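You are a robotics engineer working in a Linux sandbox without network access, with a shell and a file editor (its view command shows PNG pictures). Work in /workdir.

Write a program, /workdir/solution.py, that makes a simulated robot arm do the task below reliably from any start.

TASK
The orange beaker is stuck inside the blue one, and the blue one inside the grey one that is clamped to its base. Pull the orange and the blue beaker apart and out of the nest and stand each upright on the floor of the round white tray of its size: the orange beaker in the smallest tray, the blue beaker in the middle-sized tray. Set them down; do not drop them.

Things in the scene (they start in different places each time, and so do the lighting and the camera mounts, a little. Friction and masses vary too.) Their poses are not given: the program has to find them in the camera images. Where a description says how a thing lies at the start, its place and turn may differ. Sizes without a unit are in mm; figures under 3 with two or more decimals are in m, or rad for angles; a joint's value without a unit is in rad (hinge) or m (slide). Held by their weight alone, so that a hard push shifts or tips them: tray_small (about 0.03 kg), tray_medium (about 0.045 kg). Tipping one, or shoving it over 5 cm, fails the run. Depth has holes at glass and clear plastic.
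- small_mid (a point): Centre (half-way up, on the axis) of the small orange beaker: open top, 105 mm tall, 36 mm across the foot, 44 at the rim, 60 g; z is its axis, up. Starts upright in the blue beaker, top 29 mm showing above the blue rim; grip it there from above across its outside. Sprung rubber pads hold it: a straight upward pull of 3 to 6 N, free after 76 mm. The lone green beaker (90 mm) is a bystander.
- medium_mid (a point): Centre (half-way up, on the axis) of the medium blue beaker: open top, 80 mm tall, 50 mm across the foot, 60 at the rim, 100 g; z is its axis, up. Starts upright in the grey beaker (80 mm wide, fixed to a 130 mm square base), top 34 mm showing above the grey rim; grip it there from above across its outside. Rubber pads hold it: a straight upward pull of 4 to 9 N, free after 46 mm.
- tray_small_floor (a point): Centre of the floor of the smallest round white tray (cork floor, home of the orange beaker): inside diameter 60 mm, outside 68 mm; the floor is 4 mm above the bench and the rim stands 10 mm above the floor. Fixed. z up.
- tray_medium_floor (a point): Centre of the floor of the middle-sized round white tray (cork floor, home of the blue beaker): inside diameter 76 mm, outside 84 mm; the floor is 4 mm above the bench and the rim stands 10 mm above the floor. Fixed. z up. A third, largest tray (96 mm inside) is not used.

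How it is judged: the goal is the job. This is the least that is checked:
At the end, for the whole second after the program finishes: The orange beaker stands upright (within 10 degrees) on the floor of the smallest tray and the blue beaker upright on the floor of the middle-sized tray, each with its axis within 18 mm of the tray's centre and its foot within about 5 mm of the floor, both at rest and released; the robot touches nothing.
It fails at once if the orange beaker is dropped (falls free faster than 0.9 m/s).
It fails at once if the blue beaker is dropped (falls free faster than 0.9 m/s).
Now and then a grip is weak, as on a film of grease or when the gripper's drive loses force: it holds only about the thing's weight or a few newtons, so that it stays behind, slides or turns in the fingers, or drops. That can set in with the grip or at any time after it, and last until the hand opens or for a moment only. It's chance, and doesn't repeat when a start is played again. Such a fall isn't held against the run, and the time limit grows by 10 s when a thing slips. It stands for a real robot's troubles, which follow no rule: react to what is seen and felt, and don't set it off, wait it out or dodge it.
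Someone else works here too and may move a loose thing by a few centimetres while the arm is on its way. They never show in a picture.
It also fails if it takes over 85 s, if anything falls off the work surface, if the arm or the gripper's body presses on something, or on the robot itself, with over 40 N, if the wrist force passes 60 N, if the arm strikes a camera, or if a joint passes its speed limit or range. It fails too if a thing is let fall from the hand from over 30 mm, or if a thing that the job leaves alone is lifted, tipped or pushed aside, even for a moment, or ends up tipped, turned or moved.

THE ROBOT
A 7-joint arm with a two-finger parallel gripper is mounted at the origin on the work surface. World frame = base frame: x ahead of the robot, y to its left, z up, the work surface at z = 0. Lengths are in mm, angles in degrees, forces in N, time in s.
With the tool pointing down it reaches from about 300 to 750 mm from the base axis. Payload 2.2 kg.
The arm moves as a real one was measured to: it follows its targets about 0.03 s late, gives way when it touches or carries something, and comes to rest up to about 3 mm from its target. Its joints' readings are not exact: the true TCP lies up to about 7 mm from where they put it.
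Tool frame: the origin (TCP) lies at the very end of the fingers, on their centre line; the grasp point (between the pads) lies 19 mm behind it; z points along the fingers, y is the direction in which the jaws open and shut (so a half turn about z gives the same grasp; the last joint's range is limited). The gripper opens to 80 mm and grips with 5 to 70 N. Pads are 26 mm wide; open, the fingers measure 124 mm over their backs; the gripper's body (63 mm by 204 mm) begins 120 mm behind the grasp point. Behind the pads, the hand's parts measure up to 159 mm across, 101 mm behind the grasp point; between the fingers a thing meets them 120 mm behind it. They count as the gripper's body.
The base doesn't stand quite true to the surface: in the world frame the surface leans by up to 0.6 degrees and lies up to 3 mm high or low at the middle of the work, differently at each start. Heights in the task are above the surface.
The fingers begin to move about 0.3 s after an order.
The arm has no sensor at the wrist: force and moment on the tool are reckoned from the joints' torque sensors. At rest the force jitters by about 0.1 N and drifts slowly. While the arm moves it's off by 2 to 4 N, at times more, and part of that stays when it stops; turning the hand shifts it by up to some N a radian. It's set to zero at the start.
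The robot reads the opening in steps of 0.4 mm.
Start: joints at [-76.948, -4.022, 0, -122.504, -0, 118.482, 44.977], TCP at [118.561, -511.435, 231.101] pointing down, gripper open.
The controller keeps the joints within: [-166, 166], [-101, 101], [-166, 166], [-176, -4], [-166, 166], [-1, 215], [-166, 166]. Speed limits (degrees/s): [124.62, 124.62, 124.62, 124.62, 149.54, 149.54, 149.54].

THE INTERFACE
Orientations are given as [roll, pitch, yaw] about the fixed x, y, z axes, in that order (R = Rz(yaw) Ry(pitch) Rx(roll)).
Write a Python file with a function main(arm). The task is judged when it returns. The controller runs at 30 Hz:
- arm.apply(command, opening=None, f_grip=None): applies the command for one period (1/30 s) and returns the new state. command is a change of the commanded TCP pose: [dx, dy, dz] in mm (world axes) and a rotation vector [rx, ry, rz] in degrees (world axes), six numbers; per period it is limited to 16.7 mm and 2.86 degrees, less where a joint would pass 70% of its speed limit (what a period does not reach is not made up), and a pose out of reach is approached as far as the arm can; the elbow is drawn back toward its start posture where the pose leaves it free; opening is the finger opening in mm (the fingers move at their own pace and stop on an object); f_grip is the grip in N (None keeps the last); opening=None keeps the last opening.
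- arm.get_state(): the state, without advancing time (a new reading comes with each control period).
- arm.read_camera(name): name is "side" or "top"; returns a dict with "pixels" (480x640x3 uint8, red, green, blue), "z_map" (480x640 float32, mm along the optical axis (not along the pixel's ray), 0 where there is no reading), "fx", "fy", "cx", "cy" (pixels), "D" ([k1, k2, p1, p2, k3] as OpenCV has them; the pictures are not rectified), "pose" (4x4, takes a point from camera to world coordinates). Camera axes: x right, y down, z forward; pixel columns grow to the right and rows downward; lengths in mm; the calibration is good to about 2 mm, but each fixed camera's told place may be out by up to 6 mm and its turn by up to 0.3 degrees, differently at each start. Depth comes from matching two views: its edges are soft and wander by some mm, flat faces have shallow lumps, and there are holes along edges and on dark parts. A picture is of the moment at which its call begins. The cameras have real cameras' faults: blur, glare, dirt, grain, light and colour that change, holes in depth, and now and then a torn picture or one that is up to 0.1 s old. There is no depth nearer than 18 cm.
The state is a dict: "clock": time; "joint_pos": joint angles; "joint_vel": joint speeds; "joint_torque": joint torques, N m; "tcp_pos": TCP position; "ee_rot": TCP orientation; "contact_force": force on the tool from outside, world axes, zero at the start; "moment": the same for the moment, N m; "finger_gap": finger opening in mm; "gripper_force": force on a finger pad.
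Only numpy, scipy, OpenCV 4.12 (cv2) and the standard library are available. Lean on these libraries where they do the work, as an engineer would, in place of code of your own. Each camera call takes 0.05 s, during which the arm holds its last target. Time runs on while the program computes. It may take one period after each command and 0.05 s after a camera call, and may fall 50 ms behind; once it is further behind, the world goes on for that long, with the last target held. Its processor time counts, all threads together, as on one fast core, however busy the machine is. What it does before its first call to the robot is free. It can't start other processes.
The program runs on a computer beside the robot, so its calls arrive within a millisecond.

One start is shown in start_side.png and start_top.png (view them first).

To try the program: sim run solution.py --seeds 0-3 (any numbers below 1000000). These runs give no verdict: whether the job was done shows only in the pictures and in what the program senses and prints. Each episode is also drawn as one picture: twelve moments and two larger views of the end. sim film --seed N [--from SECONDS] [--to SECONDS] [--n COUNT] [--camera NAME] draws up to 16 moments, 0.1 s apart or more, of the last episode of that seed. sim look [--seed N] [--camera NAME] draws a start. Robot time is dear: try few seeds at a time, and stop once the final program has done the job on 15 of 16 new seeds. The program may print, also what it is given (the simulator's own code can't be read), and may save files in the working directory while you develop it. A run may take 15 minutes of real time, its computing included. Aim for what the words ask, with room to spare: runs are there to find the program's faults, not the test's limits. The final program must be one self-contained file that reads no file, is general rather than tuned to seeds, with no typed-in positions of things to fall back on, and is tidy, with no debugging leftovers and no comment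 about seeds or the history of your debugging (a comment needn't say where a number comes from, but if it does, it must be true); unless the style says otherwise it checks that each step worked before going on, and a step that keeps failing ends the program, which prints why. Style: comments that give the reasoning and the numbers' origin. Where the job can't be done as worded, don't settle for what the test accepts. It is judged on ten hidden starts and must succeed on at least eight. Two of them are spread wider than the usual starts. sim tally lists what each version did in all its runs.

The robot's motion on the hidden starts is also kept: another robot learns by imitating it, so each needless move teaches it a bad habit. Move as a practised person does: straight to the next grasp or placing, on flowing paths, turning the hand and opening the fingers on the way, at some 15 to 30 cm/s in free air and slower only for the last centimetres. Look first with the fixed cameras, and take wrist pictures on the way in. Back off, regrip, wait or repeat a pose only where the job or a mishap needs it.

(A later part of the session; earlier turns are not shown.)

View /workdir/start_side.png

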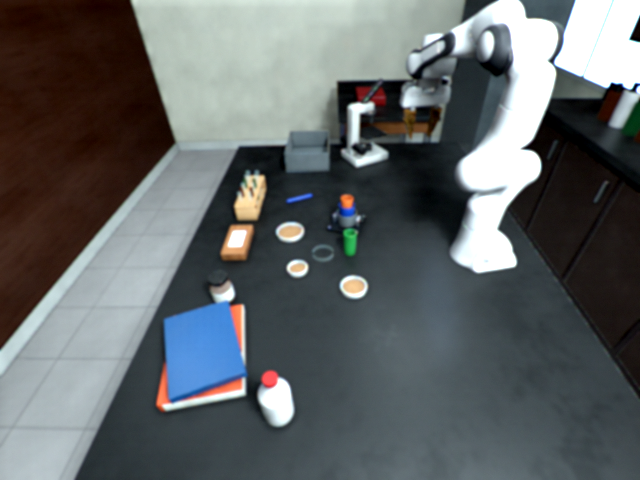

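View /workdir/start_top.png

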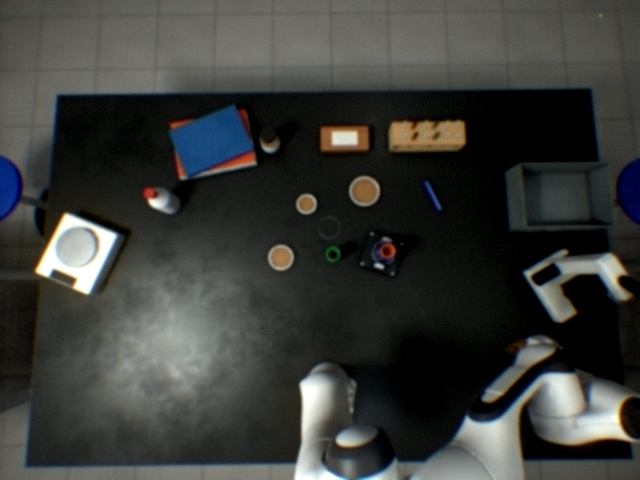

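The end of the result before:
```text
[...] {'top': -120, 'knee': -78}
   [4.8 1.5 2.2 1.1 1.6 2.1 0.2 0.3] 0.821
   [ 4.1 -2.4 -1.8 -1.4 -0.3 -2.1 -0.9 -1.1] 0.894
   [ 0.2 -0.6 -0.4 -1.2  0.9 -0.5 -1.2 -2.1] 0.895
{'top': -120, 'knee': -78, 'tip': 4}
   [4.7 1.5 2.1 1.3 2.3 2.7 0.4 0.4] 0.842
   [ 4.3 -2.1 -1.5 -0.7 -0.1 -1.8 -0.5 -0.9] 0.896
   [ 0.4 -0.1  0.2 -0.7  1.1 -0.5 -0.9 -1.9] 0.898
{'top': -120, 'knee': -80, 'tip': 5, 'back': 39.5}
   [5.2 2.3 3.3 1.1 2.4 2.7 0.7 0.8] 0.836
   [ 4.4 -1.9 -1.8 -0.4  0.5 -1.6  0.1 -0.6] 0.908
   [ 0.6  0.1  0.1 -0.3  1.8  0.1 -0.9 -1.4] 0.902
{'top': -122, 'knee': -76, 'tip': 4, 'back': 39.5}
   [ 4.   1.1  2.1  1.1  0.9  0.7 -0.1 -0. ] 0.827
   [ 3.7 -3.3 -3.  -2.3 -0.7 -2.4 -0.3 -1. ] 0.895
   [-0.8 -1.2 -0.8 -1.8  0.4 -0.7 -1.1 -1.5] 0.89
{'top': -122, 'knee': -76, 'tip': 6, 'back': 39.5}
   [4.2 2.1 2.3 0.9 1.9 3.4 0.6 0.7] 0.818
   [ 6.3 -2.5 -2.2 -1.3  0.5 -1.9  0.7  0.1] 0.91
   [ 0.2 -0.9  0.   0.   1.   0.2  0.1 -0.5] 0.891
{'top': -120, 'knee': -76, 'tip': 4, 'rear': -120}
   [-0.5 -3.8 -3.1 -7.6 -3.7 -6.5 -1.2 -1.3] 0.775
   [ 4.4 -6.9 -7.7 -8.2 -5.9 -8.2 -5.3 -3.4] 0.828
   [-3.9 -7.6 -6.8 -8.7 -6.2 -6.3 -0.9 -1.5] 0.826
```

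```bash
cd /workdir; cat > solution.py <<'E'
"""Pull the orange and the blue beaker out of their nest and stand each in its tray.

The cameras' told poses and the arm's readings can together be out by more than the 10 mm that
the open fingers have to spare around the blue beaker. So things are measured against each other:
on the way down to a grasp or a placing, shape models of the fingers, the beaker and the tray are
fitted in the same side picture, where those errors cancel. (The arm hides them from the top
camera then.) Scene positions are in the side camera's idea of the world, the "seen" frame; hand
targets are in the frame of the arm's readings. Units are mm, s, N and, where named, degrees.
"""
from collections import deque, namedtuple

import cv2
import numpy as np
from scipy.spatial import ConvexHull
from scipy.spatial.transform import Rotation

UP = np.array([0.0, 0.0, 1.0])
UPRIGHT = np.eye(3)

# A tint is a weighting of red, green and blue in which a thing outshines its surroundings.
ORANGE_TINT, BLUE_TINT = (1, -1, 0), (-1, 0, 1)
FINGER_TINT, TRAY_TINT = (1, 0, -1), (0.4, 0.4, 0.2)

# Sizes from the task. `shows` is the part above the next beaker's rim, `tray` the outer diameter.
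Beaker = namedtuple("Beaker", "name height foot rim shows tray tint")
ORANGE = Beaker("orange", 105, 36, 44, 29, 68, ORANGE_TINT)
BLUE = Beaker("blue", 80, 50, 60, 34, 84, BLUE_TINT)
TRAY_SIZES, TRAY_FLOOR, TRAY_HEIGHT = (68, 84, 104), 4, 14

WIDE_OPEN = 80
GRIP_FORCE = 35     # about four times the hardest pull (9 N), half of what the gripper can do
GRIP_MARGIN = 8     # fingertips stay this far above the next beaker's rim
CARRY_MARGIN = 30   # a beaker can slide at most its grip depth (26) before it leaves the fingers
HOVER = 50          # a descent turns vertical this far above the grasp or the tray's floor ...
GATE = 13           # ... and passes this height above the rim below only once it has been aimed

PERIOD = 1 / 30
TRAVEL_SPEED, LIFT_SPEED, CLOSE_SPEED, TOUCH_SPEED = 270, 150, 70, 25
TURN_SPEED = 65     # degrees/s; the controller allows 86
FINGER_DELAY = 0.3

CRASH_FORCE = 25    # well under the 40 and 60 N limits, well over pull (9 N) plus error (4 N)
TOUCH_FORCE = 4.5   # the vertical force wanders by up to 2 N during a slow descent
ATTEMPTS = 4

Pose = namedtuple("Pose", "pos rot")
Fit = namedtuple("Fit", "pos rot support")


class Mishap(Exception):
    """A step did not work; looking again and retrying may help."""


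class Failure(Exception):
    """The job cannot go on."""


def length(v):
    return np.linalg.norm(v, axis=-1)


def unit(v):
    return v / length(v)[..., None]


def turn(vector):
    return Rotation.from_rotvec(vector).as_matrix()


def turn_between(a, b):
    return Rotation.from_matrix(b @ a.T).as_rotvec()


def degrees_between(a, b):
    return np.degrees(length(turn_between(a, b)))


def tilt_of(axis):
    return np.degrees(np.arccos(np.clip(axis[2], -1, 1)))


def stand_up(axis):
    """The smallest rotation that makes an axis point up."""
    return Rotation.align_vectors([UP], [axis])[0].as_matrix()


def ring(radius, z, count=32):
    angle = np.linspace(0, 2 * np.pi, count, endpoint=False)
    return np.c_[radius * np.cos(angle), radius * np.sin(angle), np.full(count, z)]


# ---------------------------------------------------------------- pictures and shape fitting

class View:
    """One picture with its geometry; `shift` moves its camera into the seen frame."""

    _rays = {}

    def __init__(self, name, shot, shift=0.0):
        self.pixels, self.depth = shot["pixels"], shot["z_map"]
        self.rot, self.origin = shot["pose"][:3, :3], shot["pose"][:3, 3] + shift
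        self.K = np.array([[shot["fx"], 0, shot["cx"]], [0, shot["fy"], shot["cy"]], [0, 0, 1]])
        self.D = np.asarray(shot["D"], float)
        if name not in self._rays:
            grid = np.indices(self.depth.shape, np.float32)[::-1].reshape(2, -1).T.copy()
            flat = cv2.undistortPoints(grid[:, None], self.K, self.D).reshape(*self.depth.shape, 2)
            self._rays[name] = np.dstack([flat, np.ones_like(self.depth)])
        self.rays = self._rays[name]

    def project(self, points):
        """Column, row and depth of world points."""
        local = (points - self.origin) @ self.rot
        uv = cv2.projectPoints(local, np.zeros(3), np.zeros(3), self.K, self.D)[0]
        return np.c_[uv.reshape(-1, 2), local[:, 2]]

    def cloud(self):
        """The world point of each pixel; holes land on the camera, far from the bench."""
        return cv2.transform(self.rays * self.depth[..., None], np.c_[self.rot, self.origin])

    def tinted(self, tint):
        return cv2.transform(self.pixels.astype(np.float32), np.float32([tint]))


def sample(image, uv, how=cv2.INTER_LINEAR):
    return cv2.remap(image, uv.astype(np.float32), None, how, borderMode=cv2.BORDER_REPLICATE)


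class Solid:
    """A convex shape. What lies below `low` is hidden; above `high` is a beaker's open mouth."""

    def __init__(self, corners, low=-np.inf, high=np.inf):
        self.corners, self.low, self.high = corners, low, high
        self.faces = ConvexHull(corners).equations

    def outline(self, view, pos, rot):
        """Body points along the silhouette, 1.5 px apart, and its outward normals there."""
        uv = view.project(self.corners @ rot.T + pos)[:, :2]
        loop = cv2.convexHull(uv.astype(np.float32), returnPoints=False).ravel()
        loop = np.r_[loop, loop[0]]
        sides = np.diff(uv[loop], axis=0)
        run = np.r_[0, np.cumsum(length(sides))]
        at = np.arange(0.5, run[-1], 1.5)
        points = np.column_stack([np.interp(at, run, c) for c in self.corners[loop].T])
        normals = unit(sides[np.searchsorted(run, at) - 1]) @ [[0, -1], [1, 0]]
        keep = points[:, 2] >= self.low
        return points[keep], normals[keep]

    def surface(self, view, pos, rot):
        """Body points hit by the pixels' rays, away from the soft edges, and the depth read there."""
        uv = view.project(self.corners @ rot.T + pos)[:, :2]
        hull = cv2.convexHull(np.round(uv).astype(np.int32))
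        mask = cv2.fillConvexPoly(np.zeros(view.depth.shape, np.uint8), hull, 1)
        found = cv2.findNonZero(cv2.polylines(mask, [hull], True, 0, 3))
        if found is None:
            return np.empty((0, 3)), np.empty(0)
        u, v = found.reshape(-1, 2).T
        eye, rays = (view.origin - pos) @ rot, view.rays[v, u] @ view.rot.T @ rot
        gaps = self.faces @ np.r_[eye, 1]
        closing = np.maximum(-rays @ self.faces[gaps > 0, :3].T, 1e-6)
        points = eye + rays * (gaps[gaps > 0] / closing).max(axis=1)[:, None]
        keep = (points[:, 2] >= self.low) & (points[:, 2] <= self.high) & (view.depth[v, u] > 0)
        return points[keep], view.depth[v, u][keep]


def tray_shape(size):
    return [Solid(np.vstack([ring(size / 2, 0), ring(size / 2, TRAY_HEIGHT)]))]


def beaker_shape(beaker, nested=False):
    """Origin at the centre of the foot, z toward the rim."""
    corners = np.vstack([ring(beaker.foot / 2, 0), ring(beaker.rim / 2, beaker.height)])
    low = beaker.height - beaker.shows + 4 if nested else -np.inf
    return [Solid(corners, low, beaker.height - 2)]


def finger_shapes(gap, front):
    """Two wedges in the tool frame; `front` is the sign of x on the side facing the camera.

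    Width, root and top follow from the hand's stated sizes. The 5 mm tip and the knee 80 mm up
    were fitted to pictures; against touches of the bench the tips then read true to 3 mm.
    The rear top corners are cut down because the gripper's body hides them.
    """
    return [Solid(np.array([(13 * x, side * (gap / 2 + y), z)
                            for x, top in ((front, -120), (-front, -105))
                            for y, z in ((0, 0), (5, 0), (39.5, -80), (39.5, top), (0, top))]))
            for side in (-1, 1)]


def outline_of(shapes, view, pos, rot):
    return [np.vstack(part) for part in zip(*(s.outline(view, pos, rot) for s in shapes))]


def edges(view, image, at, normals, depth):
    """How far the tint falls outward at these pixels, and whether something nearer hides them."""
    fall = sample(image, at - normals) - sample(image, at + normals)
    inside = sample(view.depth, at - 1.5 * normals, cv2.INTER_NEAREST)
    # A shape's own front is at most about 40 mm nearer than its silhouette.
    return fall, (inside > 0) & (inside < depth - 45)


def best_shift(view, image, shapes, pos, rot, reach):
    """The move across the line of sight, up to `reach`, that lays the outline on most edges."""
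    points, normals = outline_of(shapes, view, pos, rot)
    uvz = view.project(points @ rot.T + pos)
    mm_per_px = uvz[:, 2].mean() / view.K[0, 0]
    n = int(reach / mm_per_px) + 1
    shifts = np.mgrid[-n:n + 1, -n:n + 1].reshape(2, -1).T
    fall, hidden = edges(view, image, uvz[:, :2] + shifts[:, None], normals, uvz[:, 2] - reach)
    # tanh keeps a few strong edges from outvoting a whole faint outline.
    score = (np.tanh(fall / 40) * ~hidden).sum(axis=1)
    return view.rot[:, :2] @ shifts[score.argmax()] * mm_per_px


def projection_with_slopes(view, points, pos, rot):
    """Projected body points and their derivatives by the body's shift and turn."""
    arms = points @ rot.T
    uvz = view.project(arms + pos)
    by_shift = np.stack([view.project(arms + pos + e) - uvz for e in np.eye(3)], axis=2)
    return uvz, np.concatenate([by_shift, np.cross(arms[:, None], by_shift)], axis=2)


def fit(views, tint, shapes, pos, rot=UPRIGHT, slack=15, tilt=0, reach=0, on_bench=False):
    """Refine a pose by Gauss-Newton on colour edges and depth.

    `slack` (mm) and `tilt` (degrees) say how far off the guess may be, `reach` how far to search
    in the first view beforehand. A thing `on_bench` keeps its height and needs no depth. Blur
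    makes bright things look up to half a pixel fatter; that bloom is a seventh unknown.
    The support is the share of the unhidden outline that lies on edges.
    """
    images = [view.tinted(tint) for view in views]
    guess = pos = np.array(pos, float)
    spread = np.r_[slack, slack, 0 if on_bench else slack, np.radians([tilt] * 3), 0.5]
    prior = 1 / np.maximum(spread, 1e-4)
    if reach:
        shift, sight = best_shift(views[0], images[0], shapes, pos, rot, reach), pos - views[0].origin
        pos = pos + (shift - sight * shift[2] / sight[2] if on_bench else shift)
    spin, bloom = np.zeros(3), 0.0
    for span in (3.5, 2.5, 2, 2):
        turned, steps = turn(spin) @ rot, np.arange(-span, span + 0.1, 0.25)
        rows, errors = [np.diag(prior)], [prior * np.r_[guess - pos, -spin, -bloom]]
        matched = visible = 0
        for view, image in zip(views, images):
            points, normals = outline_of(shapes, view, pos, turned)
            if len(points) < 8:
                continue
            uvz, slopes = projection_with_slopes(view, points, pos, turned)
            fall, hidden = edges(view, image, uvz[:, :2] + steps[:, None, None] * normals,
                                 normals, uvz[:, 2])
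            peak, strength, hidden = fall.argmax(axis=0), fall.max(axis=0), hidden[len(steps) // 2]
            good = ~hidden & (peak > 0) & (peak < len(steps) - 1)
            good &= strength > max(10, np.percentile(strength, 80) / 4)    # above the grain
            error = steps[peak] - bloom
            weight = good / 0.7 / np.hypot(1, error / (0.3 * span))        # edges: good to 0.7 px
            across = np.einsum("ni,nij->nj", normals, slopes[:, :2])
            rows.append(weight[:, None] * np.c_[across, np.ones(len(error))])
            errors.append(weight * error)
            matched += np.sum(good * np.exp(-error ** 2))
            visible += np.sum(~hidden)
            if on_bench:
                continue
            parts = zip(*(s.surface(view, pos, turned) for s in shapes))
            points, read = (np.concatenate(part) for part in parts)
            if len(read) > 10:
                uvz, slopes = projection_with_slopes(view, points, pos, turned)
                error = read - uvz[:, 2]
                near = abs(error) < 30
                if near.sum() > 10:
                    # Depth noise is about 3 mm, but neighbours share it, so each counts as 10 mm.
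                    weight = near / 10 / (1 + ((error - np.median(error[near])) / 6) ** 2)
                    rows.append(weight[:, None] * np.c_[slopes[:, 2], np.zeros(len(error))])
                    errors.append(weight * error)
        step = np.linalg.lstsq(np.vstack(rows), np.concatenate(errors), rcond=None)[0]
        pos, spin, bloom = pos + step[:3], spin + step[3:6], bloom + step[6]
    # A stump of outline under 20 points long proves nothing, however well it matches.
    return Fit(pos, turn(spin) @ rot, matched / max(visible, 20))


# ---------------------------------------------------------------- the scene

class Bench:
    """The work surface as one camera sees it: a plane fitted to the depth within reach."""

    def __init__(self, view):
        p = view.cloud()[::3, ::3].reshape(-1, 3)
        p = p[(abs(p[:, 0] - 500) < 250) & (abs(p[:, 1]) < 450) & (abs(p[:, 2]) < 30)]
        if len(p) < 100:
            raise Mishap("no depth on the bench")
        terms, keep = np.c_[p[:, :2], np.ones(len(p))], slice(None)
        for band in (12, 8, 6, 6):
            self.plane = np.linalg.lstsq(terms[keep], p[keep, 2], rcond=None)[0]
            keep = abs(terms @ self.plane - p[:, 2]) < band

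    def level(self, p):
        return p[..., 0] * self.plane[0] + p[..., 1] * self.plane[1] + self.plane[2]

    def under(self, p):
        return np.array([p[0], p[1], self.level(p)])

    def height(self, p):
        return p[..., 2] - self.level(p)


def find_trays(view, bench):
    """Trays by size: a white ring round cork on dark, matched in a plan view of the work area."""
    cell = 3
    xy = np.mgrid[150:900:cell, -600:600:cell].transpose(1, 2, 0).astype(float)
    rims = np.dstack([xy, bench.level(xy) + TRAY_HEIGHT])
    plan = sample(view.pixels, view.project(rims.reshape(-1, 3))[:, :2].reshape(xy.shape))
    trays = {}
    for size in TRAY_SIZES:
        n = (size // 2 + 12) // cell
        radius = cell * np.hypot(*np.mgrid[-n:n + 1, -n:n + 1])[..., None]
        pattern = np.select([radius < size / 2 - 5, radius < size / 2 + 1],
                            [(200, 150, 100), (255, 255, 255)], 50).astype(np.uint8)
        match = cv2.matchTemplate(plan, cv2.GaussianBlur(pattern, (0, 0), 1), cv2.TM_CCOEFF_NORMED)
        _, likeness, _, (col, row) = cv2.minMaxLoc(match)
        found = fit([view], TRAY_TINT, tray_shape(size), bench.under(xy[row + n, col + n]),
                    on_bench=True)
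        if likeness > 0.7 and found.support > 0.7:
            trays[size] = found.pos
    return trays


def in_hand_space(points, hand):
    """Which points lie in the box round the open fingers, with 10 mm to spare sideways."""
    local = (points - hand.pos) @ hand.rot
    return (abs(local[..., 0]) < 23) & (abs(local[..., 1]) < 90) & (local[..., 2] < 3)


class Scene:
    """What is known of the trays, the beakers and the things in the way."""

    CELL, CORNER, CELLS = 10, np.array([-200, -800]), (120, 160)

    def __init__(self, top_shot, side_shot, hand):
        top, side = View("top", top_shot), View("side", side_shot)
        self.bench, self.eye = Bench(side), side.origin
        from_top = find_trays(top, Bench(top))
        if ORANGE.tray not in from_top or BLUE.tray not in from_top:
            raise Mishap("the small and the middle-sized tray were not both found")

        # The trays show sharply in both cameras, so they tie the top one to the seen frame.
        from_side = {size: fit([side], TRAY_TINT, tray_shape(size), self.bench.under(pos),
                               slack=30, reach=25, on_bench=True) for size, pos in from_top.items()}
        shifts = [f.pos - from_top[size] for size, f in from_side.items() if f.support > 0.7]
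        if not shifts:
            raise Mishap("the side camera shows no tray")
        self.top_shift = np.median(shifts, axis=0)
        self.trays = {size: self.bench.under(pos + self.top_shift) for size, pos in from_top.items()}

        views = [side, View("top", top_shot, self.top_shift)]
        self.nest = self.find_nest(views, hand)
        # Each beaker's seat in the nest; the blue rim lies `shows` below the orange one.
        rise = ORANGE.height - ORANGE.shows - BLUE.height
        self.seats = {ORANGE: self.nest, BLUE: self.nest + rise * UP}
        self.beakers = {beaker: Pose(seat, UPRIGHT) for beaker, seat in self.seats.items()}
        self.skyline = np.zeros(self.CELLS, np.float32)
        self.note_obstacles(views, hand)

    def patches(self, view, beaker, hand):
        """The points of each raised patch of the beaker's colour within the arm's reach."""
        points, tinted = view.cloud(), view.tinted(beaker.tint)
        brightest = view.pixels[..., np.argmax(beaker.tint)]
        rows, cols = np.nonzero((tinted > 15) & (tinted > 0.25 * brightest))
        p = points[rows, cols]
        height, radius = self.bench.height(p), length(p[:, :2])
        keep = (height > 18) & (height < 230) & (radius > 230) & (radius < 800)
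        keep &= ~in_hand_space(p, hand)
        mask = np.zeros(view.depth.shape, np.uint8)
        mask[rows[keep], cols[keep]] = 1
        count, labels, stats, _ = cv2.connectedComponentsWithStats(mask)
        return [points[labels == i] for i in range(1, count) if stats[i, cv2.CC_STAT_AREA] >= 30]

    @staticmethod
    def fit_nested(views, beaker, patch):
        rim = np.r_[np.median(patch[:, :2], axis=0), np.percentile(patch[:, 2], 95)]
        return fit(views, beaker.tint, beaker_shape(beaker, nested=True),
                   rim - beaker.height * UP, slack=20, reach=20)

    def find_nest(self, views, hand):
        """The foot of the orange beaker: the best tall orange thing with blue round it."""
        blue = self.patches(views[0], BLUE, hand)
        for order in (views, views[::-1]):
            fits = [self.fit_nested(order, ORANGE, patch)
                    for patch in self.patches(order[0], ORANGE, hand)
                    if np.percentile(self.bench.height(patch), 95) > ORANGE.height - 10]
            for found in sorted(fits, key=lambda f: -f.support):
                collared = any(length(np.median(p[:, :2], axis=0) - found.pos[:2]) < 45 for p in blue)
                if collared and found.support > 0.55:
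                    return found.pos
        raise Mishap("the nested beakers were not found")

    def outer_rim(self, beaker):
        return self.seats[beaker][2] + beaker.height - beaker.shows

    def is_nested(self, beaker, foot):
        return length(foot[:2] - self.nest[:2]) < 25 and foot[2] < self.outer_rim(beaker)

    def search(self, views, beaker, hand):
        """Where a lost beaker is, be it in the nest, standing, lying or leaning; None if unseen."""
        shape = beaker_shape(beaker)
        best, best_score = None, 0.5
        for order in (views, views[::-1]):
            patches = self.patches(order[0], beaker, hand)
            for patch in sorted(patches, key=lambda p: length(p.mean(axis=0) - hand.pos))[:4]:
                middle = np.median(patch, axis=0)
                if length(middle[:2] - self.nest[:2]) < 40:
                    found = self.fit_nested(order, beaker, patch)
                    if found.support > 0.6 and self.is_nested(beaker, found.pos):
                        return Pose(found.pos, UPRIGHT)
                # The patch is the near wall; the axis lies most of a radius behind it.
                middle = middle + 0.3 * beaker.rim * unit(middle - order[0].origin)
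                longest = np.linalg.eigh(np.cov(patch.T))[1][:, -1]
                for axis in (UP, -UP, longest, -longest, *ring(1, 0, 12)):
                    found = fit(order, beaker.tint, shape, middle - axis * beaker.height / 2,
                                stand_up(axis).T, slack=30, tilt=30, reach=15)
                    local = (patch - found.pos) @ found.rot
                    outside = (local @ shape[0].faces[:, :3].T + shape[0].faces[:, 3]).max(axis=1)
                    score = found.support * np.mean(outside < 8)
                    if score > best_score:
                        best, best_score = Pose(found.pos, found.rot), score
                if best_score > 0.65:
                    return best
        return best

    def track_tray(self, views, size):
        """Follow a tray that someone may have moved by a few centimetres."""
        old, shape = self.trays[size], tray_shape(size)
        fits = [fit([view], TRAY_TINT, shape, old, slack=60, reach=55, on_bench=True)
                for view in views]
        for found in fits:
            if found.support > 0.55 and length(found.pos - old) < 70:
                self.trays[size] = self.bench.under(found.pos)
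                break
        return self.trays[size]

    def floor(self, beaker):
        return self.trays[beaker.tray] + TRAY_FLOOR * UP

    def is_home(self, beaker, pose):
        """Upright on its tray's floor. The wall keeps it within 13 mm; 3 more for the measuring."""
        off = pose.pos - self.floor(beaker)
        return length(off[:2]) < 16 and abs(off[2]) < 7 and tilt_of(pose.rot[:, 2]) < 8

    def shows_home(self, views, beaker):
        self.track_tray(views, beaker.tray)
        found = fit(views, beaker.tint, beaker_shape(beaker), self.floor(beaker), tilt=5, reach=12)
        return found.support > 0.5 and self.is_home(beaker, found)

    def cells(self, points):
        index = ((points[..., :2] - self.CORNER) // self.CELL).astype(int)
        return tuple(np.moveaxis(np.clip(index, 0, np.subtract(self.CELLS, 1)), -1, 0))

    def note_obstacles(self, views, hand):
        """Raise the skyline, a map of heights, to whatever the depth shows besides the robot."""
        box = np.ones((3, 3), np.uint8)
        for view in views:
            points = view.cloud()
            height = self.bench.height(points)
            # Soft edges leave pixels floating between a near and a far surface.
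            solid = np.where(view.depth > 0, view.depth, np.float32(1e4))
            floating = ((cv2.dilate(view.depth, box) - view.depth > 25)
                        & (view.depth - cv2.erode(solid, box) > 25))
            # Things in the work area are under 150 mm tall; what is higher is the arm.
            robot = cv2.dilate(((height > 170) & (view.depth > 0)).astype(np.uint8), box, iterations=3)
            p = points[(height > 22) & (height < 170) & ~floating & (robot == 0)]
            p = p[length(p[:, :2] - hand.pos[:2]) > 110]
            np.maximum.at(self.skyline, self.cells(p), self.bench.height(p))

    def clear_away(self, beaker):
        """Take a beaker that is about to be lifted off the skyline."""
        foot, rot = self.beakers[beaker]
        left = self.outer_rim(beaker) - self.bench.level(foot) if self.is_nested(beaker, foot) else 0
        for z in np.linspace(0, beaker.height, 6):
            centre = tuple(int(i) for i in self.cells(foot + z * rot[:, 2])[::-1])
            near = cv2.circle(np.zeros(self.CELLS, np.uint8), centre, beaker.rim // 20 + 2, 1, -1) > 0
            self.skyline[near] = np.minimum(self.skyline[near], left)

    def add(self, beaker, pose):
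        """Record where a beaker now is and put it on the skyline."""
        self.beakers[beaker] = pose
        p = beaker_shape(beaker)[0].corners @ pose.rot.T + pose.pos
        np.maximum.at(self.skyline, self.cells(p), self.bench.height(p).max())

    def intrusion(self, points, spare):
        """How deep each set of points dips into the skyline widened by `spare` cells."""
        widened = cv2.dilate(self.skyline, np.ones((2 * spare + 1,) * 2, np.uint8))
        return (widened[self.cells(points)] - self.bench.height(points)).max(axis=-1)


# ---------------------------------------------------------------- the arm

# Modified DH parameters (a, d, twist) of the Franka Panda. With the TCP 312.3 mm along the last
# axis and turned by -45 degrees they give the task's start pose from its start joints.
LINKS = ((0, 333, 0), (0, 0, -90), (0, 316, 90), (82.5, 0, 90), (-82.5, 384, -90), (0, 0, 90),
         (88, 0, 90))
TOOL = Pose(312.3 * UP, turn(np.radians(-45) * UP))
# The stated ranges less 8 degrees; joint 6 also stays above 40, to keep the hand off the forearm.
JOINT_LOW = np.radians([-158, -93, -158, -168, -158, 40, -158])
JOINT_HIGH = np.radians([158, 93, 158, -12, 158, 207, 158])
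# Half the stated limits: beyond 70% the controller drops part of a command.
JOINT_SPEED = 0.5 * np.radians([124.62] * 4 + [149.54] * 3)


def kinematics(joints):
    """The TCP pose and its Jacobian, in metres and radians so that its rows weigh alike."""
    pos, rot, origins, axes = np.zeros(3), UPRIGHT, [], []
    for (a, d, twist), angle in zip(LINKS, joints):
        c, s = np.cos(angle), np.sin(angle)
        ct, st = np.cos(np.radians(twist)), np.sin(np.radians(twist))
        pos = pos + rot @ [a, -d * st, d * ct]
        rot = rot @ [[c, -s, 0], [s * ct, c * ct, -st], [s * st, c * st, ct]]
        origins.append(pos)
        axes.append(rot[:, 2])
    tcp = Pose(pos + rot @ TOOL.pos, rot @ TOOL.rot)
    return tcp, np.vstack([np.cross(axes, tcp.pos - origins).T / 1000, np.transpose(axes)])


def hand_probes(gap):
    """Tool-frame points on the fingers' backs, the gripper's body and the wrist, for clearances."""
    fingers = [(x, side * (gap / 2 + y), z) for x in (-13, 13) for side in (-1, 1)
               for y, z in ((0, 0), (5, 0), (14, -20), (22, -40), (31, -60), (40, -80))]
    body = [(x, y, -139) for x in (-32, 32) for y in range(-102, 103, 34)]
    return np.vstack([fingers, body, ring(55, -220, 8), ring(90, -310, 8)])


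class Hand:
    """Streams smooth motion to the controller and watches the force and the grip meanwhile.

    A lead pose runs along straight legs at constant speed; the command is its weighted mean over
    the last half second. That rounds every corner, bounds the acceleration and lets the legs be
    replaced at any moment.
    """

    WINDOW = np.hanning(17)[1:-1]

    def __init__(self, arm):
        self.arm, self.state = arm, arm.get_state()
        self.posture = np.radians(self.state["joint_pos"])
        self.opening, self.held_gap = WIDE_OPEN, None
        self.forces = deque(maxlen=10)
        self.legs = deque()
        self.command = self.pose
        self.freeze()

    @property
    def pose(self):
        rot = Rotation.from_euler("xyz", self.state["ee_rot"], degrees=True).as_matrix()
        return Pose(np.array(self.state["tcp_pos"]), rot)

    @property
    def gap(self):
        return self.state["finger_gap"]

    @property
    def joints(self):
        return np.radians(self.state["joint_pos"])

    @property
    def lead(self):
        return self.trail[-1]

    def freeze(self):
        """Stop dead at the present command."""
        self.legs.clear()
        self.trail = deque([self.command] * len(self.WINDOW), maxlen=len(self.WINDOW))

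    def rehearse(self, poses, joints):
        """The joints along a row of poses, or None if the arm cannot follow it."""
        track = []
        for pos, rot in poses:
            for i in range(12):
                tcp, jacobian = kinematics(joints)
                error = np.r_[(pos - tcp.pos) / 1000, turn_between(tcp.rot, rot)]
                if length(error) < 1e-3:
                    break
                inverse = jacobian.T @ np.linalg.inv(jacobian @ jacobian.T + 1e-4 * np.eye(6))
                # Like the controller, draw the free elbow back toward the start posture.
                pull = 0.1 * (self.posture - joints) * (i == 0)
                joints = joints + pull + inverse @ (error - jacobian @ pull)
            else:
                return None
            if np.any(joints < JOINT_LOW) or np.any(joints > JOINT_HIGH):
                return None
            track.append(joints)
        return np.array(track)

    def follow(self, poses, speeds, track=None):
        """Replace the legs ahead. A rehearsed track slows those that would rush a joint."""
        poses = [self.lead, *poses]
        shifts = np.diff([p.pos for p in poses], axis=0)
        turns = np.array([turn_between(a.rot, b.rot) for a, b in zip(poses, poses[1:])])
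        spans = np.maximum(length(shifts) / speeds, np.degrees(length(turns)) / TURN_SPEED)
        if track is not None:
            spans[1:] = np.maximum(spans[1:], (abs(np.diff(track, axis=0)) / JOINT_SPEED).max(axis=1))
        times = np.r_[0, np.cumsum(spans + 1e-6)]
        self.legs.clear()
        for along in np.interp(np.arange(PERIOD, times[-1] + PERIOD, PERIOD), times, range(len(poses))):
            i = min(int(along), len(shifts) - 1)
            self.legs.append(Pose(poses[i].pos + (along - i) * shifts[i],
                                  turn((along - i) * turns[i]) @ poses[i].rot))

    def rise_to(self, z):
        """Head straight up from the present command, if it is lower than z."""
        pos, rot = self.command
        self.follow([Pose(np.r_[pos[:2], max(z, pos[2])], rot)], LIFT_SPEED)

    def step(self):
        self.trail.append(self.legs.popleft() if self.legs else self.lead)
        positions, rots = zip(*self.trail)
        goal = Pose(np.average(positions, axis=0, weights=self.WINDOW),
                    Rotation.from_matrix(rots).mean(self.WINDOW).as_matrix())
        change = np.r_[goal.pos - self.command.pos, np.degrees(turn_between(self.command.rot, goal.rot))]
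        self.state = self.arm.apply(change, opening=self.opening, f_grip=GRIP_FORCE)
        self.command = goal
        self.forces.append(self.state["contact_force"][2])
        if length(np.asarray(self.state["contact_force"])) > CRASH_FORCE:
            # Give up the push; the hand itself is already stopped by whatever it has met.
            self.trail.extend([self.pose] * len(self.WINDOW))
            self.legs.clear()
            raise Mishap("the hand met an unexpected force")
        # A slide down the taper changes the gap by under 2 mm; more means nothing is left to hold.
        if self.held_gap and self.gap < self.held_gap - 6:
            self.held_gap = None
            raise Mishap("the beaker slipped out of the fingers")

    def wait(self, seconds):
        for _ in range(round(seconds / PERIOD)):
            self.step()

    def run(self, until_left=0):
        while len(self.legs) > until_left:
            self.step()

    def settle(self):
        self.run()
        self.wait(len(self.WINDOW) * PERIOD)

    def descend(self, until_z):
        """Go on until the command is down to a height; True if it met something first."""
        while self.command.pos[2] > until_z and (self.legs or self.command.pos[2] > self.lead.pos[2] + 0.1):
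            self.step()
            if self.forces[-1] > np.median(self.forces) + TOUCH_FORCE:
                # The arm gives about 1 mm for 2 N: ease off to where it actually is.
                self.freeze()
                self.follow([Pose(np.r_[self.command.pos[:2], self.pose.pos[2]], self.command.rot)],
                            CLOSE_SPEED)
                return True
        return False


# ---------------------------------------------------------------- the job

class Job:
    def __init__(self, arm):
        self.arm, self.hand = arm, Hand(arm)
        self.scene = self.survey()
        # Seen minus read hand position. Until the fingers have been sighted, the best guess is
        # that the truth lies half-way between the two cameras.
        self.offset = self.scene.top_shift / 2
        self.held = None            # the carried beaker's pose in the tool frame
        self.exit_z = -np.inf       # the hand must rise to here before it may move sideways

    def survey(self):
        for _ in range(ATTEMPTS):
            try:
                return Scene(self.arm.read_camera("top"), self.arm.read_camera("side"), self.hand.pose)
            except Mishap as mishap:
                why = mishap
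        raise Failure(why)

    def side_view(self):
        return View("side", self.arm.read_camera("side"))

    def both_views(self):
        return [self.side_view(), View("top", self.arm.read_camera("top"), self.scene.top_shift)]

    def seen_hand(self):
        pos, rot = self.hand.pose
        return Pose(pos + self.offset, rot)

    # ---- planning

    def placed(self, probes, poses):
        return np.array([probes @ rot.T + pos + self.offset for pos, rot in poses])

    def squint(self, pose):
        """Degrees by which the jaws miss lying across the side camera's line of sight."""
        sight = unit((pose.pos - self.scene.eye)[:2])
        return np.degrees(np.arcsin(min(1, abs(sight @ pose.rot[:2, 1]))))

    def rank(self, poses, start_rot, gap):
        """Hand poses, best first: clear of neighbours, then in view, then with little turning."""
        dips = self.scene.intrusion(self.placed(hand_probes(gap), poses), spare=1)
        costs = [50 * max(0, dip) + 3 * max(0, self.squint(pose) - 12)
                 + degrees_between(start_rot, pose.rot) for pose, dip in zip(poses, dips)]
        return [poses[i] for i in np.argsort(costs)]

    def route(self, start, goal, probes, margin):
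        """Poses from start to goal on the shortest arc that clears the skyline by `margin`."""
        share = np.linspace(0, 1, 21)
        line = start.pos + share[:, None] * (goal.pos - start.pos)
        # Bow outward where the straight line would pass inside the arm's reach (300 mm).
        lack = min(330, *length(line[[0, -1], :2])) - length(line[:, :2]).min()
        line[:, :2] += 4 * lack * (share * (1 - share))[:, None] * unit(line[10, :2])
        rots = turn(share[:, None] * turn_between(start.rot, goal.rot)) @ start.rot
        dips = self.scene.intrusion(self.placed(probes, zip(line, rots)), spare=2)
        needed = line[:, 2] + np.maximum(0, dips + margin)
        # The arc is the upper hull of the heights needed: the highest of all their chords.
        for i, j in zip(*np.triu_indices(len(share), 1)):
            line[i:j + 1, 2] = np.maximum(line[i:j + 1, 2], np.linspace(needed[i], needed[j], j - i + 1))
        return [Pose(pos, rot) for pos, rot in zip(line, rots)]

    def plan(self, start, joints, goal, hover, probes, margin):
        """Legs and joint track to `hover` above a goal, or None if the goal is out of reach."""
        above = Pose(goal.pos + hover * UP, goal.rot)
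        poses = [*self.route(start, above, probes, margin), above]
        track = self.hand.rehearse([*poses, goal], joints)
        return None if track is None else (poses, track)

    def departure(self):
        pos, rot = self.hand.lead
        return Pose(np.r_[pos[:2], max(pos[2], self.exit_z)], rot)

    def set_off(self, poses, track):
        speeds = np.r_[LIFT_SPEED, np.full(len(poses) - 2, TRAVEL_SPEED), LIFT_SPEED]
        self.hand.follow(poses, speeds, track[:-1])

    def grasps(self, beaker):
        """Hand poses, best first, that grip the beaker where it now is."""
        foot, rot = self.scene.beakers[beaker]
        axis, now = rot[:, 2], self.hand.lead.rot
        tilt = tilt_of(axis)
        if tilt < 20:
            pos = foot + axis * (beaker.height - beaker.shows + GRIP_MARGIN) - self.offset
            down = stand_up(-now[:, 2]) @ now
            poses = [Pose(pos, turn(np.radians(yaw) * UP) @ down) for yaw in range(-180, 180, 10)]
            return self.rank(poses, now, WIDE_OPEN)
        if tilt > 130:
            raise Failure(f"the {beaker.name} beaker has landed upside down")
        # A fallen beaker is gripped a little above its middle, with the hand leaning toward the
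        # rim by about half the tilt; leaning as far the other way then stands it up. The tips
        # stop 3 mm short of the axis, so that the pads' low corners clear the bench.
        pos = foot + 0.6 * beaker.height * axis + 3 * UP - self.offset
        across, poses = unit(np.cross(UP, axis)), []
        for part in (0.5, 0.35, 0.65, 0.2):
            along = turn(np.radians(part * tilt) * across) @ -UP
            poses += sorted((Pose(pos, np.column_stack([np.cross(jaw, along), jaw, along]))
                             for jaw in (across, -across)), key=lambda p: degrees_between(now, p.rot))
        dips = self.scene.intrusion(self.placed(hand_probes(WIDE_OPEN), poses), spare=0)
        return [poses[i] for i in np.argsort(dips > 0, kind="stable")]

    def placing(self, beaker, held, rot):
        """The hand pose, turned as `rot`, that puts the held beaker's foot on its tray's centre."""
        return Pose(self.scene.floor(beaker) - self.offset - rot @ held.pos, rot)

    @staticmethod
    def release_gap(beaker):
        return min(WIDE_OPEN, beaker.rim + 24)

    def plan_carry(self, beaker, held, start, joints, hover=HOVER, margin=CARRY_MARGIN):
        """The best placing that can be reached from `start`, with its plan; None if there is none."""
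        axis = start.rot @ held.rot[:, 2]
        # Under 6 degrees a tilt is as likely to be noise, and the beaker settles by itself.
        level = stand_up(axis) @ start.rot if tilt_of(axis) > 6 else start.rot
        goals = [self.placing(beaker, held, turn(np.radians(yaw) * UP) @ level)
                 for yaw in range(-180, 180, 10)]
        load = np.vstack([ring(beaker.rim / 2, z, 8) for z in (0, beaker.height / 2, beaker.height)])
        probes = np.vstack([hand_probes(beaker.rim), load @ held.rot.T + held.pos])
        for goal in self.rank(goals, start.rot, self.release_gap(beaker)):
            found = self.plan(start, joints, goal, hover, probes, margin)
            if found:
                return goal, found
        return None

    def in_tool_frame(self, pose, hand):
        return Pose((pose.pos - self.offset - hand.pos) @ hand.rot, hand.rot.T @ pose.rot)

    def plan_grasp(self, beaker):
        """The best grasp that can be reached and from which the tray can be reached too."""
        pose = self.scene.beakers[beaker]
        for goal in self.grasps(beaker):
            found = self.plan(self.departure(), self.hand.joints, goal, HOVER + 8,
                              hand_probes(WIDE_OPEN), GATE)
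            if found and (tilt_of(pose.rot[:, 2]) < 20 or self.plan_carry(
                    beaker, self.in_tool_frame(pose, goal), found[0][-1], found[1][-2])):
                return goal, found
        raise Failure(f"the {beaker.name} beaker is out of reach")

    # ---- aiming

    def sight(self, goal, gate, measure):
        """Sink toward `gate` above the goal, measuring side pictures until two in a row agree.

        Agreement weeds out torn and late pictures. They start once the corner is rounded.
        """
        hand = self.hand
        hand.run()
        hand.follow([Pose(goal.pos + gate * UP, goal.rot)], 0.8 * CLOSE_SPEED)
        hand.wait(8 * PERIOD)
        last = None
        for _ in range(8):
            hand.wait(2 * PERIOD)
            this = np.array(measure(self.side_view()))
            if last is not None and length(this - last).max() < 5:
                return (this + last) / 2
            last = this
        raise Mishap("the side pictures keep disagreeing")

    def aim(self, goal, gate, *beyond):
        """Get over the goal by the gate's height, then go straight down through `beyond`."""
        z = max(goal.pos[2] + gate - 4, self.hand.lead.pos[2] - 6)
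        poses = [Pose(np.r_[goal.pos[:2], z], goal.rot)]
        poses += [Pose(goal.pos + height * UP, goal.rot) for height, _ in beyond]
        self.hand.follow(poses, np.array([CLOSE_SPEED, *(speed for _, speed in beyond)]))

    def measure_grasp(self, view, beaker):
        """The fingers' offset and the beaker's foot; what is hidden keeps its last value."""
        pos, rot = self.hand.pose
        front = np.copysign(1, (view.origin - pos) @ rot[:, 0])
        fingers = fit([view], FINGER_TINT, finger_shapes(self.hand.gap, front), pos + self.offset,
                      rot, reach=20)
        foot, rot = self.scene.beakers[beaker]
        nested = self.scene.is_nested(beaker, foot)
        found = fit([view], beaker.tint, beaker_shape(beaker, nested), foot, rot,
                    slack=3 if nested else 20, reach=0 if nested else 35)
        return (fingers.pos - pos if fingers.support > 0.55 else self.offset,
                found.pos if found.support > 0.6 else foot)

    def measure_placing(self, view, beaker):
        """The tray, and the held beaker's foot and rim in the tool frame: it may have slid or turned."""
        hand, held = self.seen_hand(), self.held
        found = fit([view], beaker.tint, beaker_shape(beaker), hand.pos + hand.rot @ held.pos,
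                    hand.rot @ held.rot, tilt=12, reach=25)
        if found.support > 0.5:
            held = self.in_tool_frame(found, self.hand.pose)
        return (self.scene.track_tray([view], beaker.tray), held.pos,
                held.pos + beaker.height * held.rot[:, 2])

    # ---- the steps

    def pick(self, beaker):
        hand, scene = self.hand, self.scene
        foot, rot = scene.beakers[beaker]
        scene.clear_away(beaker)
        goal, plan = self.plan_grasp(beaker)
        hand.opening = WIDE_OPEN
        self.set_off(*plan)

        top = (beaker_shape(beaker)[0].corners @ rot.T + foot)[:, 2].max()
        gate = top - self.offset[2] - goal.pos[2] + GATE
        self.exit_z = goal.pos[2] + gate + GATE
        offset, seen = self.sight(goal, gate, lambda view: self.measure_grasp(view, beaker))
        goal = Pose(goal.pos + (seen - foot) - (offset - self.offset), goal.rot)
        self.offset, scene.beakers[beaker] = offset, Pose(seen, rot)

        # The order to close goes out with 10 mm left, about the fingers' delay before arrival.
        self.aim(goal, gate, (0, CLOSE_SPEED))
        if hand.descend(goal.pos[2] + 10):
            raise Mishap("a finger came down on something")
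        hand.opening = beaker.foot - 15
        hand.descend(goal.pos[2] + 0.5)
        self.grip(beaker)

    def grip(self, beaker):
        """Use the closing time for a new look round, then check that the gap fits the beaker."""
        hand, scene = self.hand, self.scene
        views = self.both_views()
        scene.track_tray(views, beaker.tray)
        hand.step()
        scene.note_obstacles(views, self.seen_hand())
        gaps = deque(maxlen=3)
        for _ in range(round(1.5 / PERIOD)):
            hand.step()
            gaps.append(hand.gap)
            if len(gaps) == 3 and np.ptp(gaps) < 0.5 and hand.gap < WIDE_OPEN - 3:
                break
        # The soft fingers read about 4 mm less than the width they hold.
        if not beaker.foot - 7 < hand.gap < beaker.rim + 2:
            raise Mishap(f"the fingers stopped at {hand.gap:.0f} mm, which is not the beaker")
        hand.held_gap = hand.gap
        self.held = self.in_tool_frame(scene.beakers[beaker], hand.pose)

    def carry(self, beaker):
        """Pull straight up until the beaker is free, go over to the tray and aim at its floor."""
        hand, scene = self.hand, self.scene
        foot, gate = scene.beakers[beaker].pos, TRAY_HEIGHT - TRAY_FLOOR + GATE
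        stuck = scene.outer_rim(beaker) - foot[2] if scene.is_nested(beaker, foot) else 0
        start = Pose(hand.lead.pos + (stuck + CARRY_MARGIN) * UP, hand.lead.rot)
        found = self.plan_carry(beaker, self.held, start, hand.joints)
        for _ in range(ATTEMPTS):
            if not found:
                raise Mishap("the tray is out of reach with this grip")
            goal, plan = found
            self.set_off(*plan)
            _, foot, rim = self.sight(goal, gate, lambda view: self.measure_placing(view, beaker))
            self.held = Pose(foot, stand_up(unit(rim - foot)).T)
            aimed = self.placing(beaker, self.held, goal.rot)
            if length(aimed.pos - goal.pos) < 16 and tilt_of(goal.rot @ self.held.rot[:, 2]) < 7:
                return aimed
            # The tray has been moved or the beaker has shifted in the fingers: go over and re-aim.
            found = self.plan_carry(beaker, self.held, hand.lead, hand.joints, gate + 5, GATE)
        raise Mishap("the beaker will not stay over the tray")

    def set_down(self, beaker, goal):
        """Lower until the floor is felt; False if it is felt too early, as on the tray's rim."""
        hand, gate = self.hand, TRAY_HEIGHT - TRAY_FLOOR + GATE
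        self.aim(goal, gate, (7, CLOSE_SPEED), (-10, TOUCH_SPEED))
        # A slippery grip may slide down the standing beaker unfelt: 10 mm past the floor will do.
        hand.descend(goal.pos[2] - 9.5)
        return hand.pose.pos[2] < goal.pos[2] + 7

    def release(self, beaker):
        hand, scene = self.hand, self.scene
        hand.held_gap, self.held, hand.opening = None, None, self.release_gap(beaker)
        scene.add(beaker, Pose(scene.floor(beaker), UPRIGHT))
        for _ in range(round(1.5 / PERIOD)):
            hand.step()
            if hand.gap > beaker.rim + 6:
                break
        else:
            raise Mishap("the fingers do not open")
        if not scene.shows_home([self.side_view()], beaker):
            raise Mishap("the beaker is not seen standing in its tray")

    def place(self, beaker):
        for _ in range(ATTEMPTS):
            goal = self.carry(beaker)
            self.exit_z = self.scene.floor(beaker)[2] - self.offset[2] + beaker.height + 2 * GATE
            if self.set_down(beaker, goal):
                return self.release(beaker)
            print(f"{beaker.name} beaker: it touched down too high; lifting it to aim again")
            self.scene.beakers[beaker] = Pose(self.scene.floor(beaker), UPRIGHT)
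        raise Mishap("the beaker keeps touching down too high")

    def recover(self, beaker):
        """After a mishap: put down what is held, get clear and find where the beaker has got to."""
        hand, scene = self.hand, self.scene
        if hand.held_gap:
            raise Failure("stopping with the beaker in the hand")
        self.held, hand.opening = None, WIDE_OPEN
        hand.rise_to(self.exit_z)
        hand.settle()
        last = None
        for attempt in range(1, 13):
            views = self.both_views()
            pose = scene.search(views, beaker, self.seen_hand())
            # It may still be rolling, unless the nest's pads hold it.
            if pose and (scene.is_nested(beaker, pose.pos) or last and length(pose.pos - last.pos) < 4):
                scene.track_tray(views, beaker.tray)
                scene.add(beaker, pose)
                return scene.is_home(beaker, pose)
            last = pose
            if not pose and attempt in (2, 4):
                self.step_aside()
        raise Failure(f"the {beaker.name} beaker is nowhere to be seen at rest")

    def step_aside(self):
        """Uncover what is under the arm: swing 25 degrees away from the side camera, 250 mm up."""
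        pos, rot = self.hand.lead
        swing = turn(np.radians(-25 if pos[1] > -300 else 25) * UP)
        self.hand.follow([Pose(pos + 40 * UP, rot), Pose(np.r_[(swing @ pos)[:2], 250], swing @ rot)],
                         np.array([LIFT_SPEED, TRAVEL_SPEED]))
        self.hand.settle()

    def transfer(self, beaker):
        for _ in range(ATTEMPTS):
            try:
                self.pick(beaker)
                return self.place(beaker)
            except Mishap as mishap:
                print(f"{beaker.name} beaker, {self.hand.state['clock']:.1f} s: {mishap}")
            if self.recover(beaker):
                return
        raise Failure(f"the {beaker.name} beaker failed {ATTEMPTS} times")

    def run(self):
        todo = [ORANGE, BLUE]
        for _ in range(ATTEMPTS):
            for beaker in todo:
                self.transfer(beaker)
            self.hand.rise_to(self.exit_z)
            self.hand.settle()
            views = self.both_views()
            doubtful = [b for b in (ORANGE, BLUE) if not self.scene.shows_home(views, b)]
            todo = [b for b in doubtful if not self.recover(b)]
            if not todo:
                return
        raise Failure("the beakers do not stay in their trays")


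def main(arm):
    cv2.setNumThreads(1)
    try:
        Job(arm).run()
    except (Failure, Mishap) as why:
        print(f"Stopped: {why}.")
    else:
        print("Done: both beakers are seen standing in their trays.")
E
cat > dev/t4.py <<'E'
import sys,pickle,glob,time;sys.path.insert(0,'.')
from solution import *
np.set_printoptions(precision=1,suppress=True,linewidth=200)
cv2.setNumThreads(1)
class A:
    def __init__(s,st,fr): s.st,s.fr=st,fr
    def get_state(s): return s.st
    def read_camera(s,n): return s.fr[n][0]
for f in sorted(glob.glob('data/g_*')):
    s,fr=pickle.load(open(f,'rb'));View._rays.clear()
    t=time.process_time();j=Job(A(s,fr));t1=time.process_time();j.scene.clear_away(ORANGE);g,(p,tr)=j.plan_grasp(ORANGE)
    print(j.scene.trays,j.scene.nest,j.scene.bench.height(j.scene.nest),t1-t,time.process_time()-t1)
    print(g.pos,Rotation.from_matrix(g.rot).as_euler('xyz',True),np.degrees(tr[-1]),[int(q.pos[2]) for q in p])
    cv2.imwrite('pics/a.png',cv2.resize(np.clip(j.scene.skyline*2,0,255).astype(np.uint8)[::-1,::-1],None,fx=6,fy=6,interpolation=0))
E
OMP_NUM_THREADS=1 python3 dev/t4.py
```

View /workdir/pics/a.png

```text
{68: array([391.1, 250.2,   0.4]), 84: array([ 493.4, -305.7,    2.9]), 104: array([ 619.1, -164.8,    3.8])} [615.3 149.6  22. ] 19.069223659663802 0.20830306000000004 0.017439703999999945
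[615.5 148.  104.1] [-180.     0.   -76.9] [ -26.3   29.7   44.5 -106.1  -25.2  125.5  151.5] [230, 227, 223, 220, 216, 213, 210, 206, 203, 199, 196, 192, 189, 186, 182, 179, 175, 172, 168, 165, 162, 162]
{68: array([623.6,  56.6,  -2.5]), 84: array([ 549.1, -292.2,   -4.8]), 104: array([ 665. , -169.8,   -4.3])} [492.9 195.4  19.6] 20.54484422014845 0.21517787600000005 0.017931052999999975
[496.3 196.9 108.1] [180.    0.  -76.9] [ -88.1  -20.8  108.2 -127.9   26.8  131.4  124.8] [230, 227, 224, 220, 217, 214, 211, 208, 204, 201, 198, 195, 191, 188, 185, 182, 179, 175, 172, 169, 166, 166]
{68: array([ 501.4, -168.1,   -4.6]), 84: array([ 599.5, -252.9,   -4.8]), 104: array([437.7, 218.5,  -1.4])} [691.7  93.4  18.6] 19.644320518319454 0.1788001170000001 0.01588692199999997
[690.9  91.1 103.7] [-180.     0.   -76.9] [-21.   38.6  36.  -88.8 -24.8 119.3 143.3] [230, 227, 223, 220, 216, 213, 209, 206, 203, 199, 196, 192, 189, 185, 182, 178, 175, 172, 168, 165, 161, 161]
{68: array([ 527.3, -337.8,   -4.9]), 84: array([549.8, 357. ,  -6.1]), 104: array([674.9, 172.5,  -6.8])} [710.  -77.1  11.9] 18.60324843164661 0.19412583900000002 0.016057003000000014
[708.5 -68.2  97.8] [180.    0.  -76.9] [-28.8  40.2  30.4 -84.5 -21.9 118.8 128.2] [230, 226, 223, 219, 215, 211, 208, 204, 200, 196, 193, 189, 185, 181, 178, 174, 170, 167, 163, 159, 155, 155]
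```

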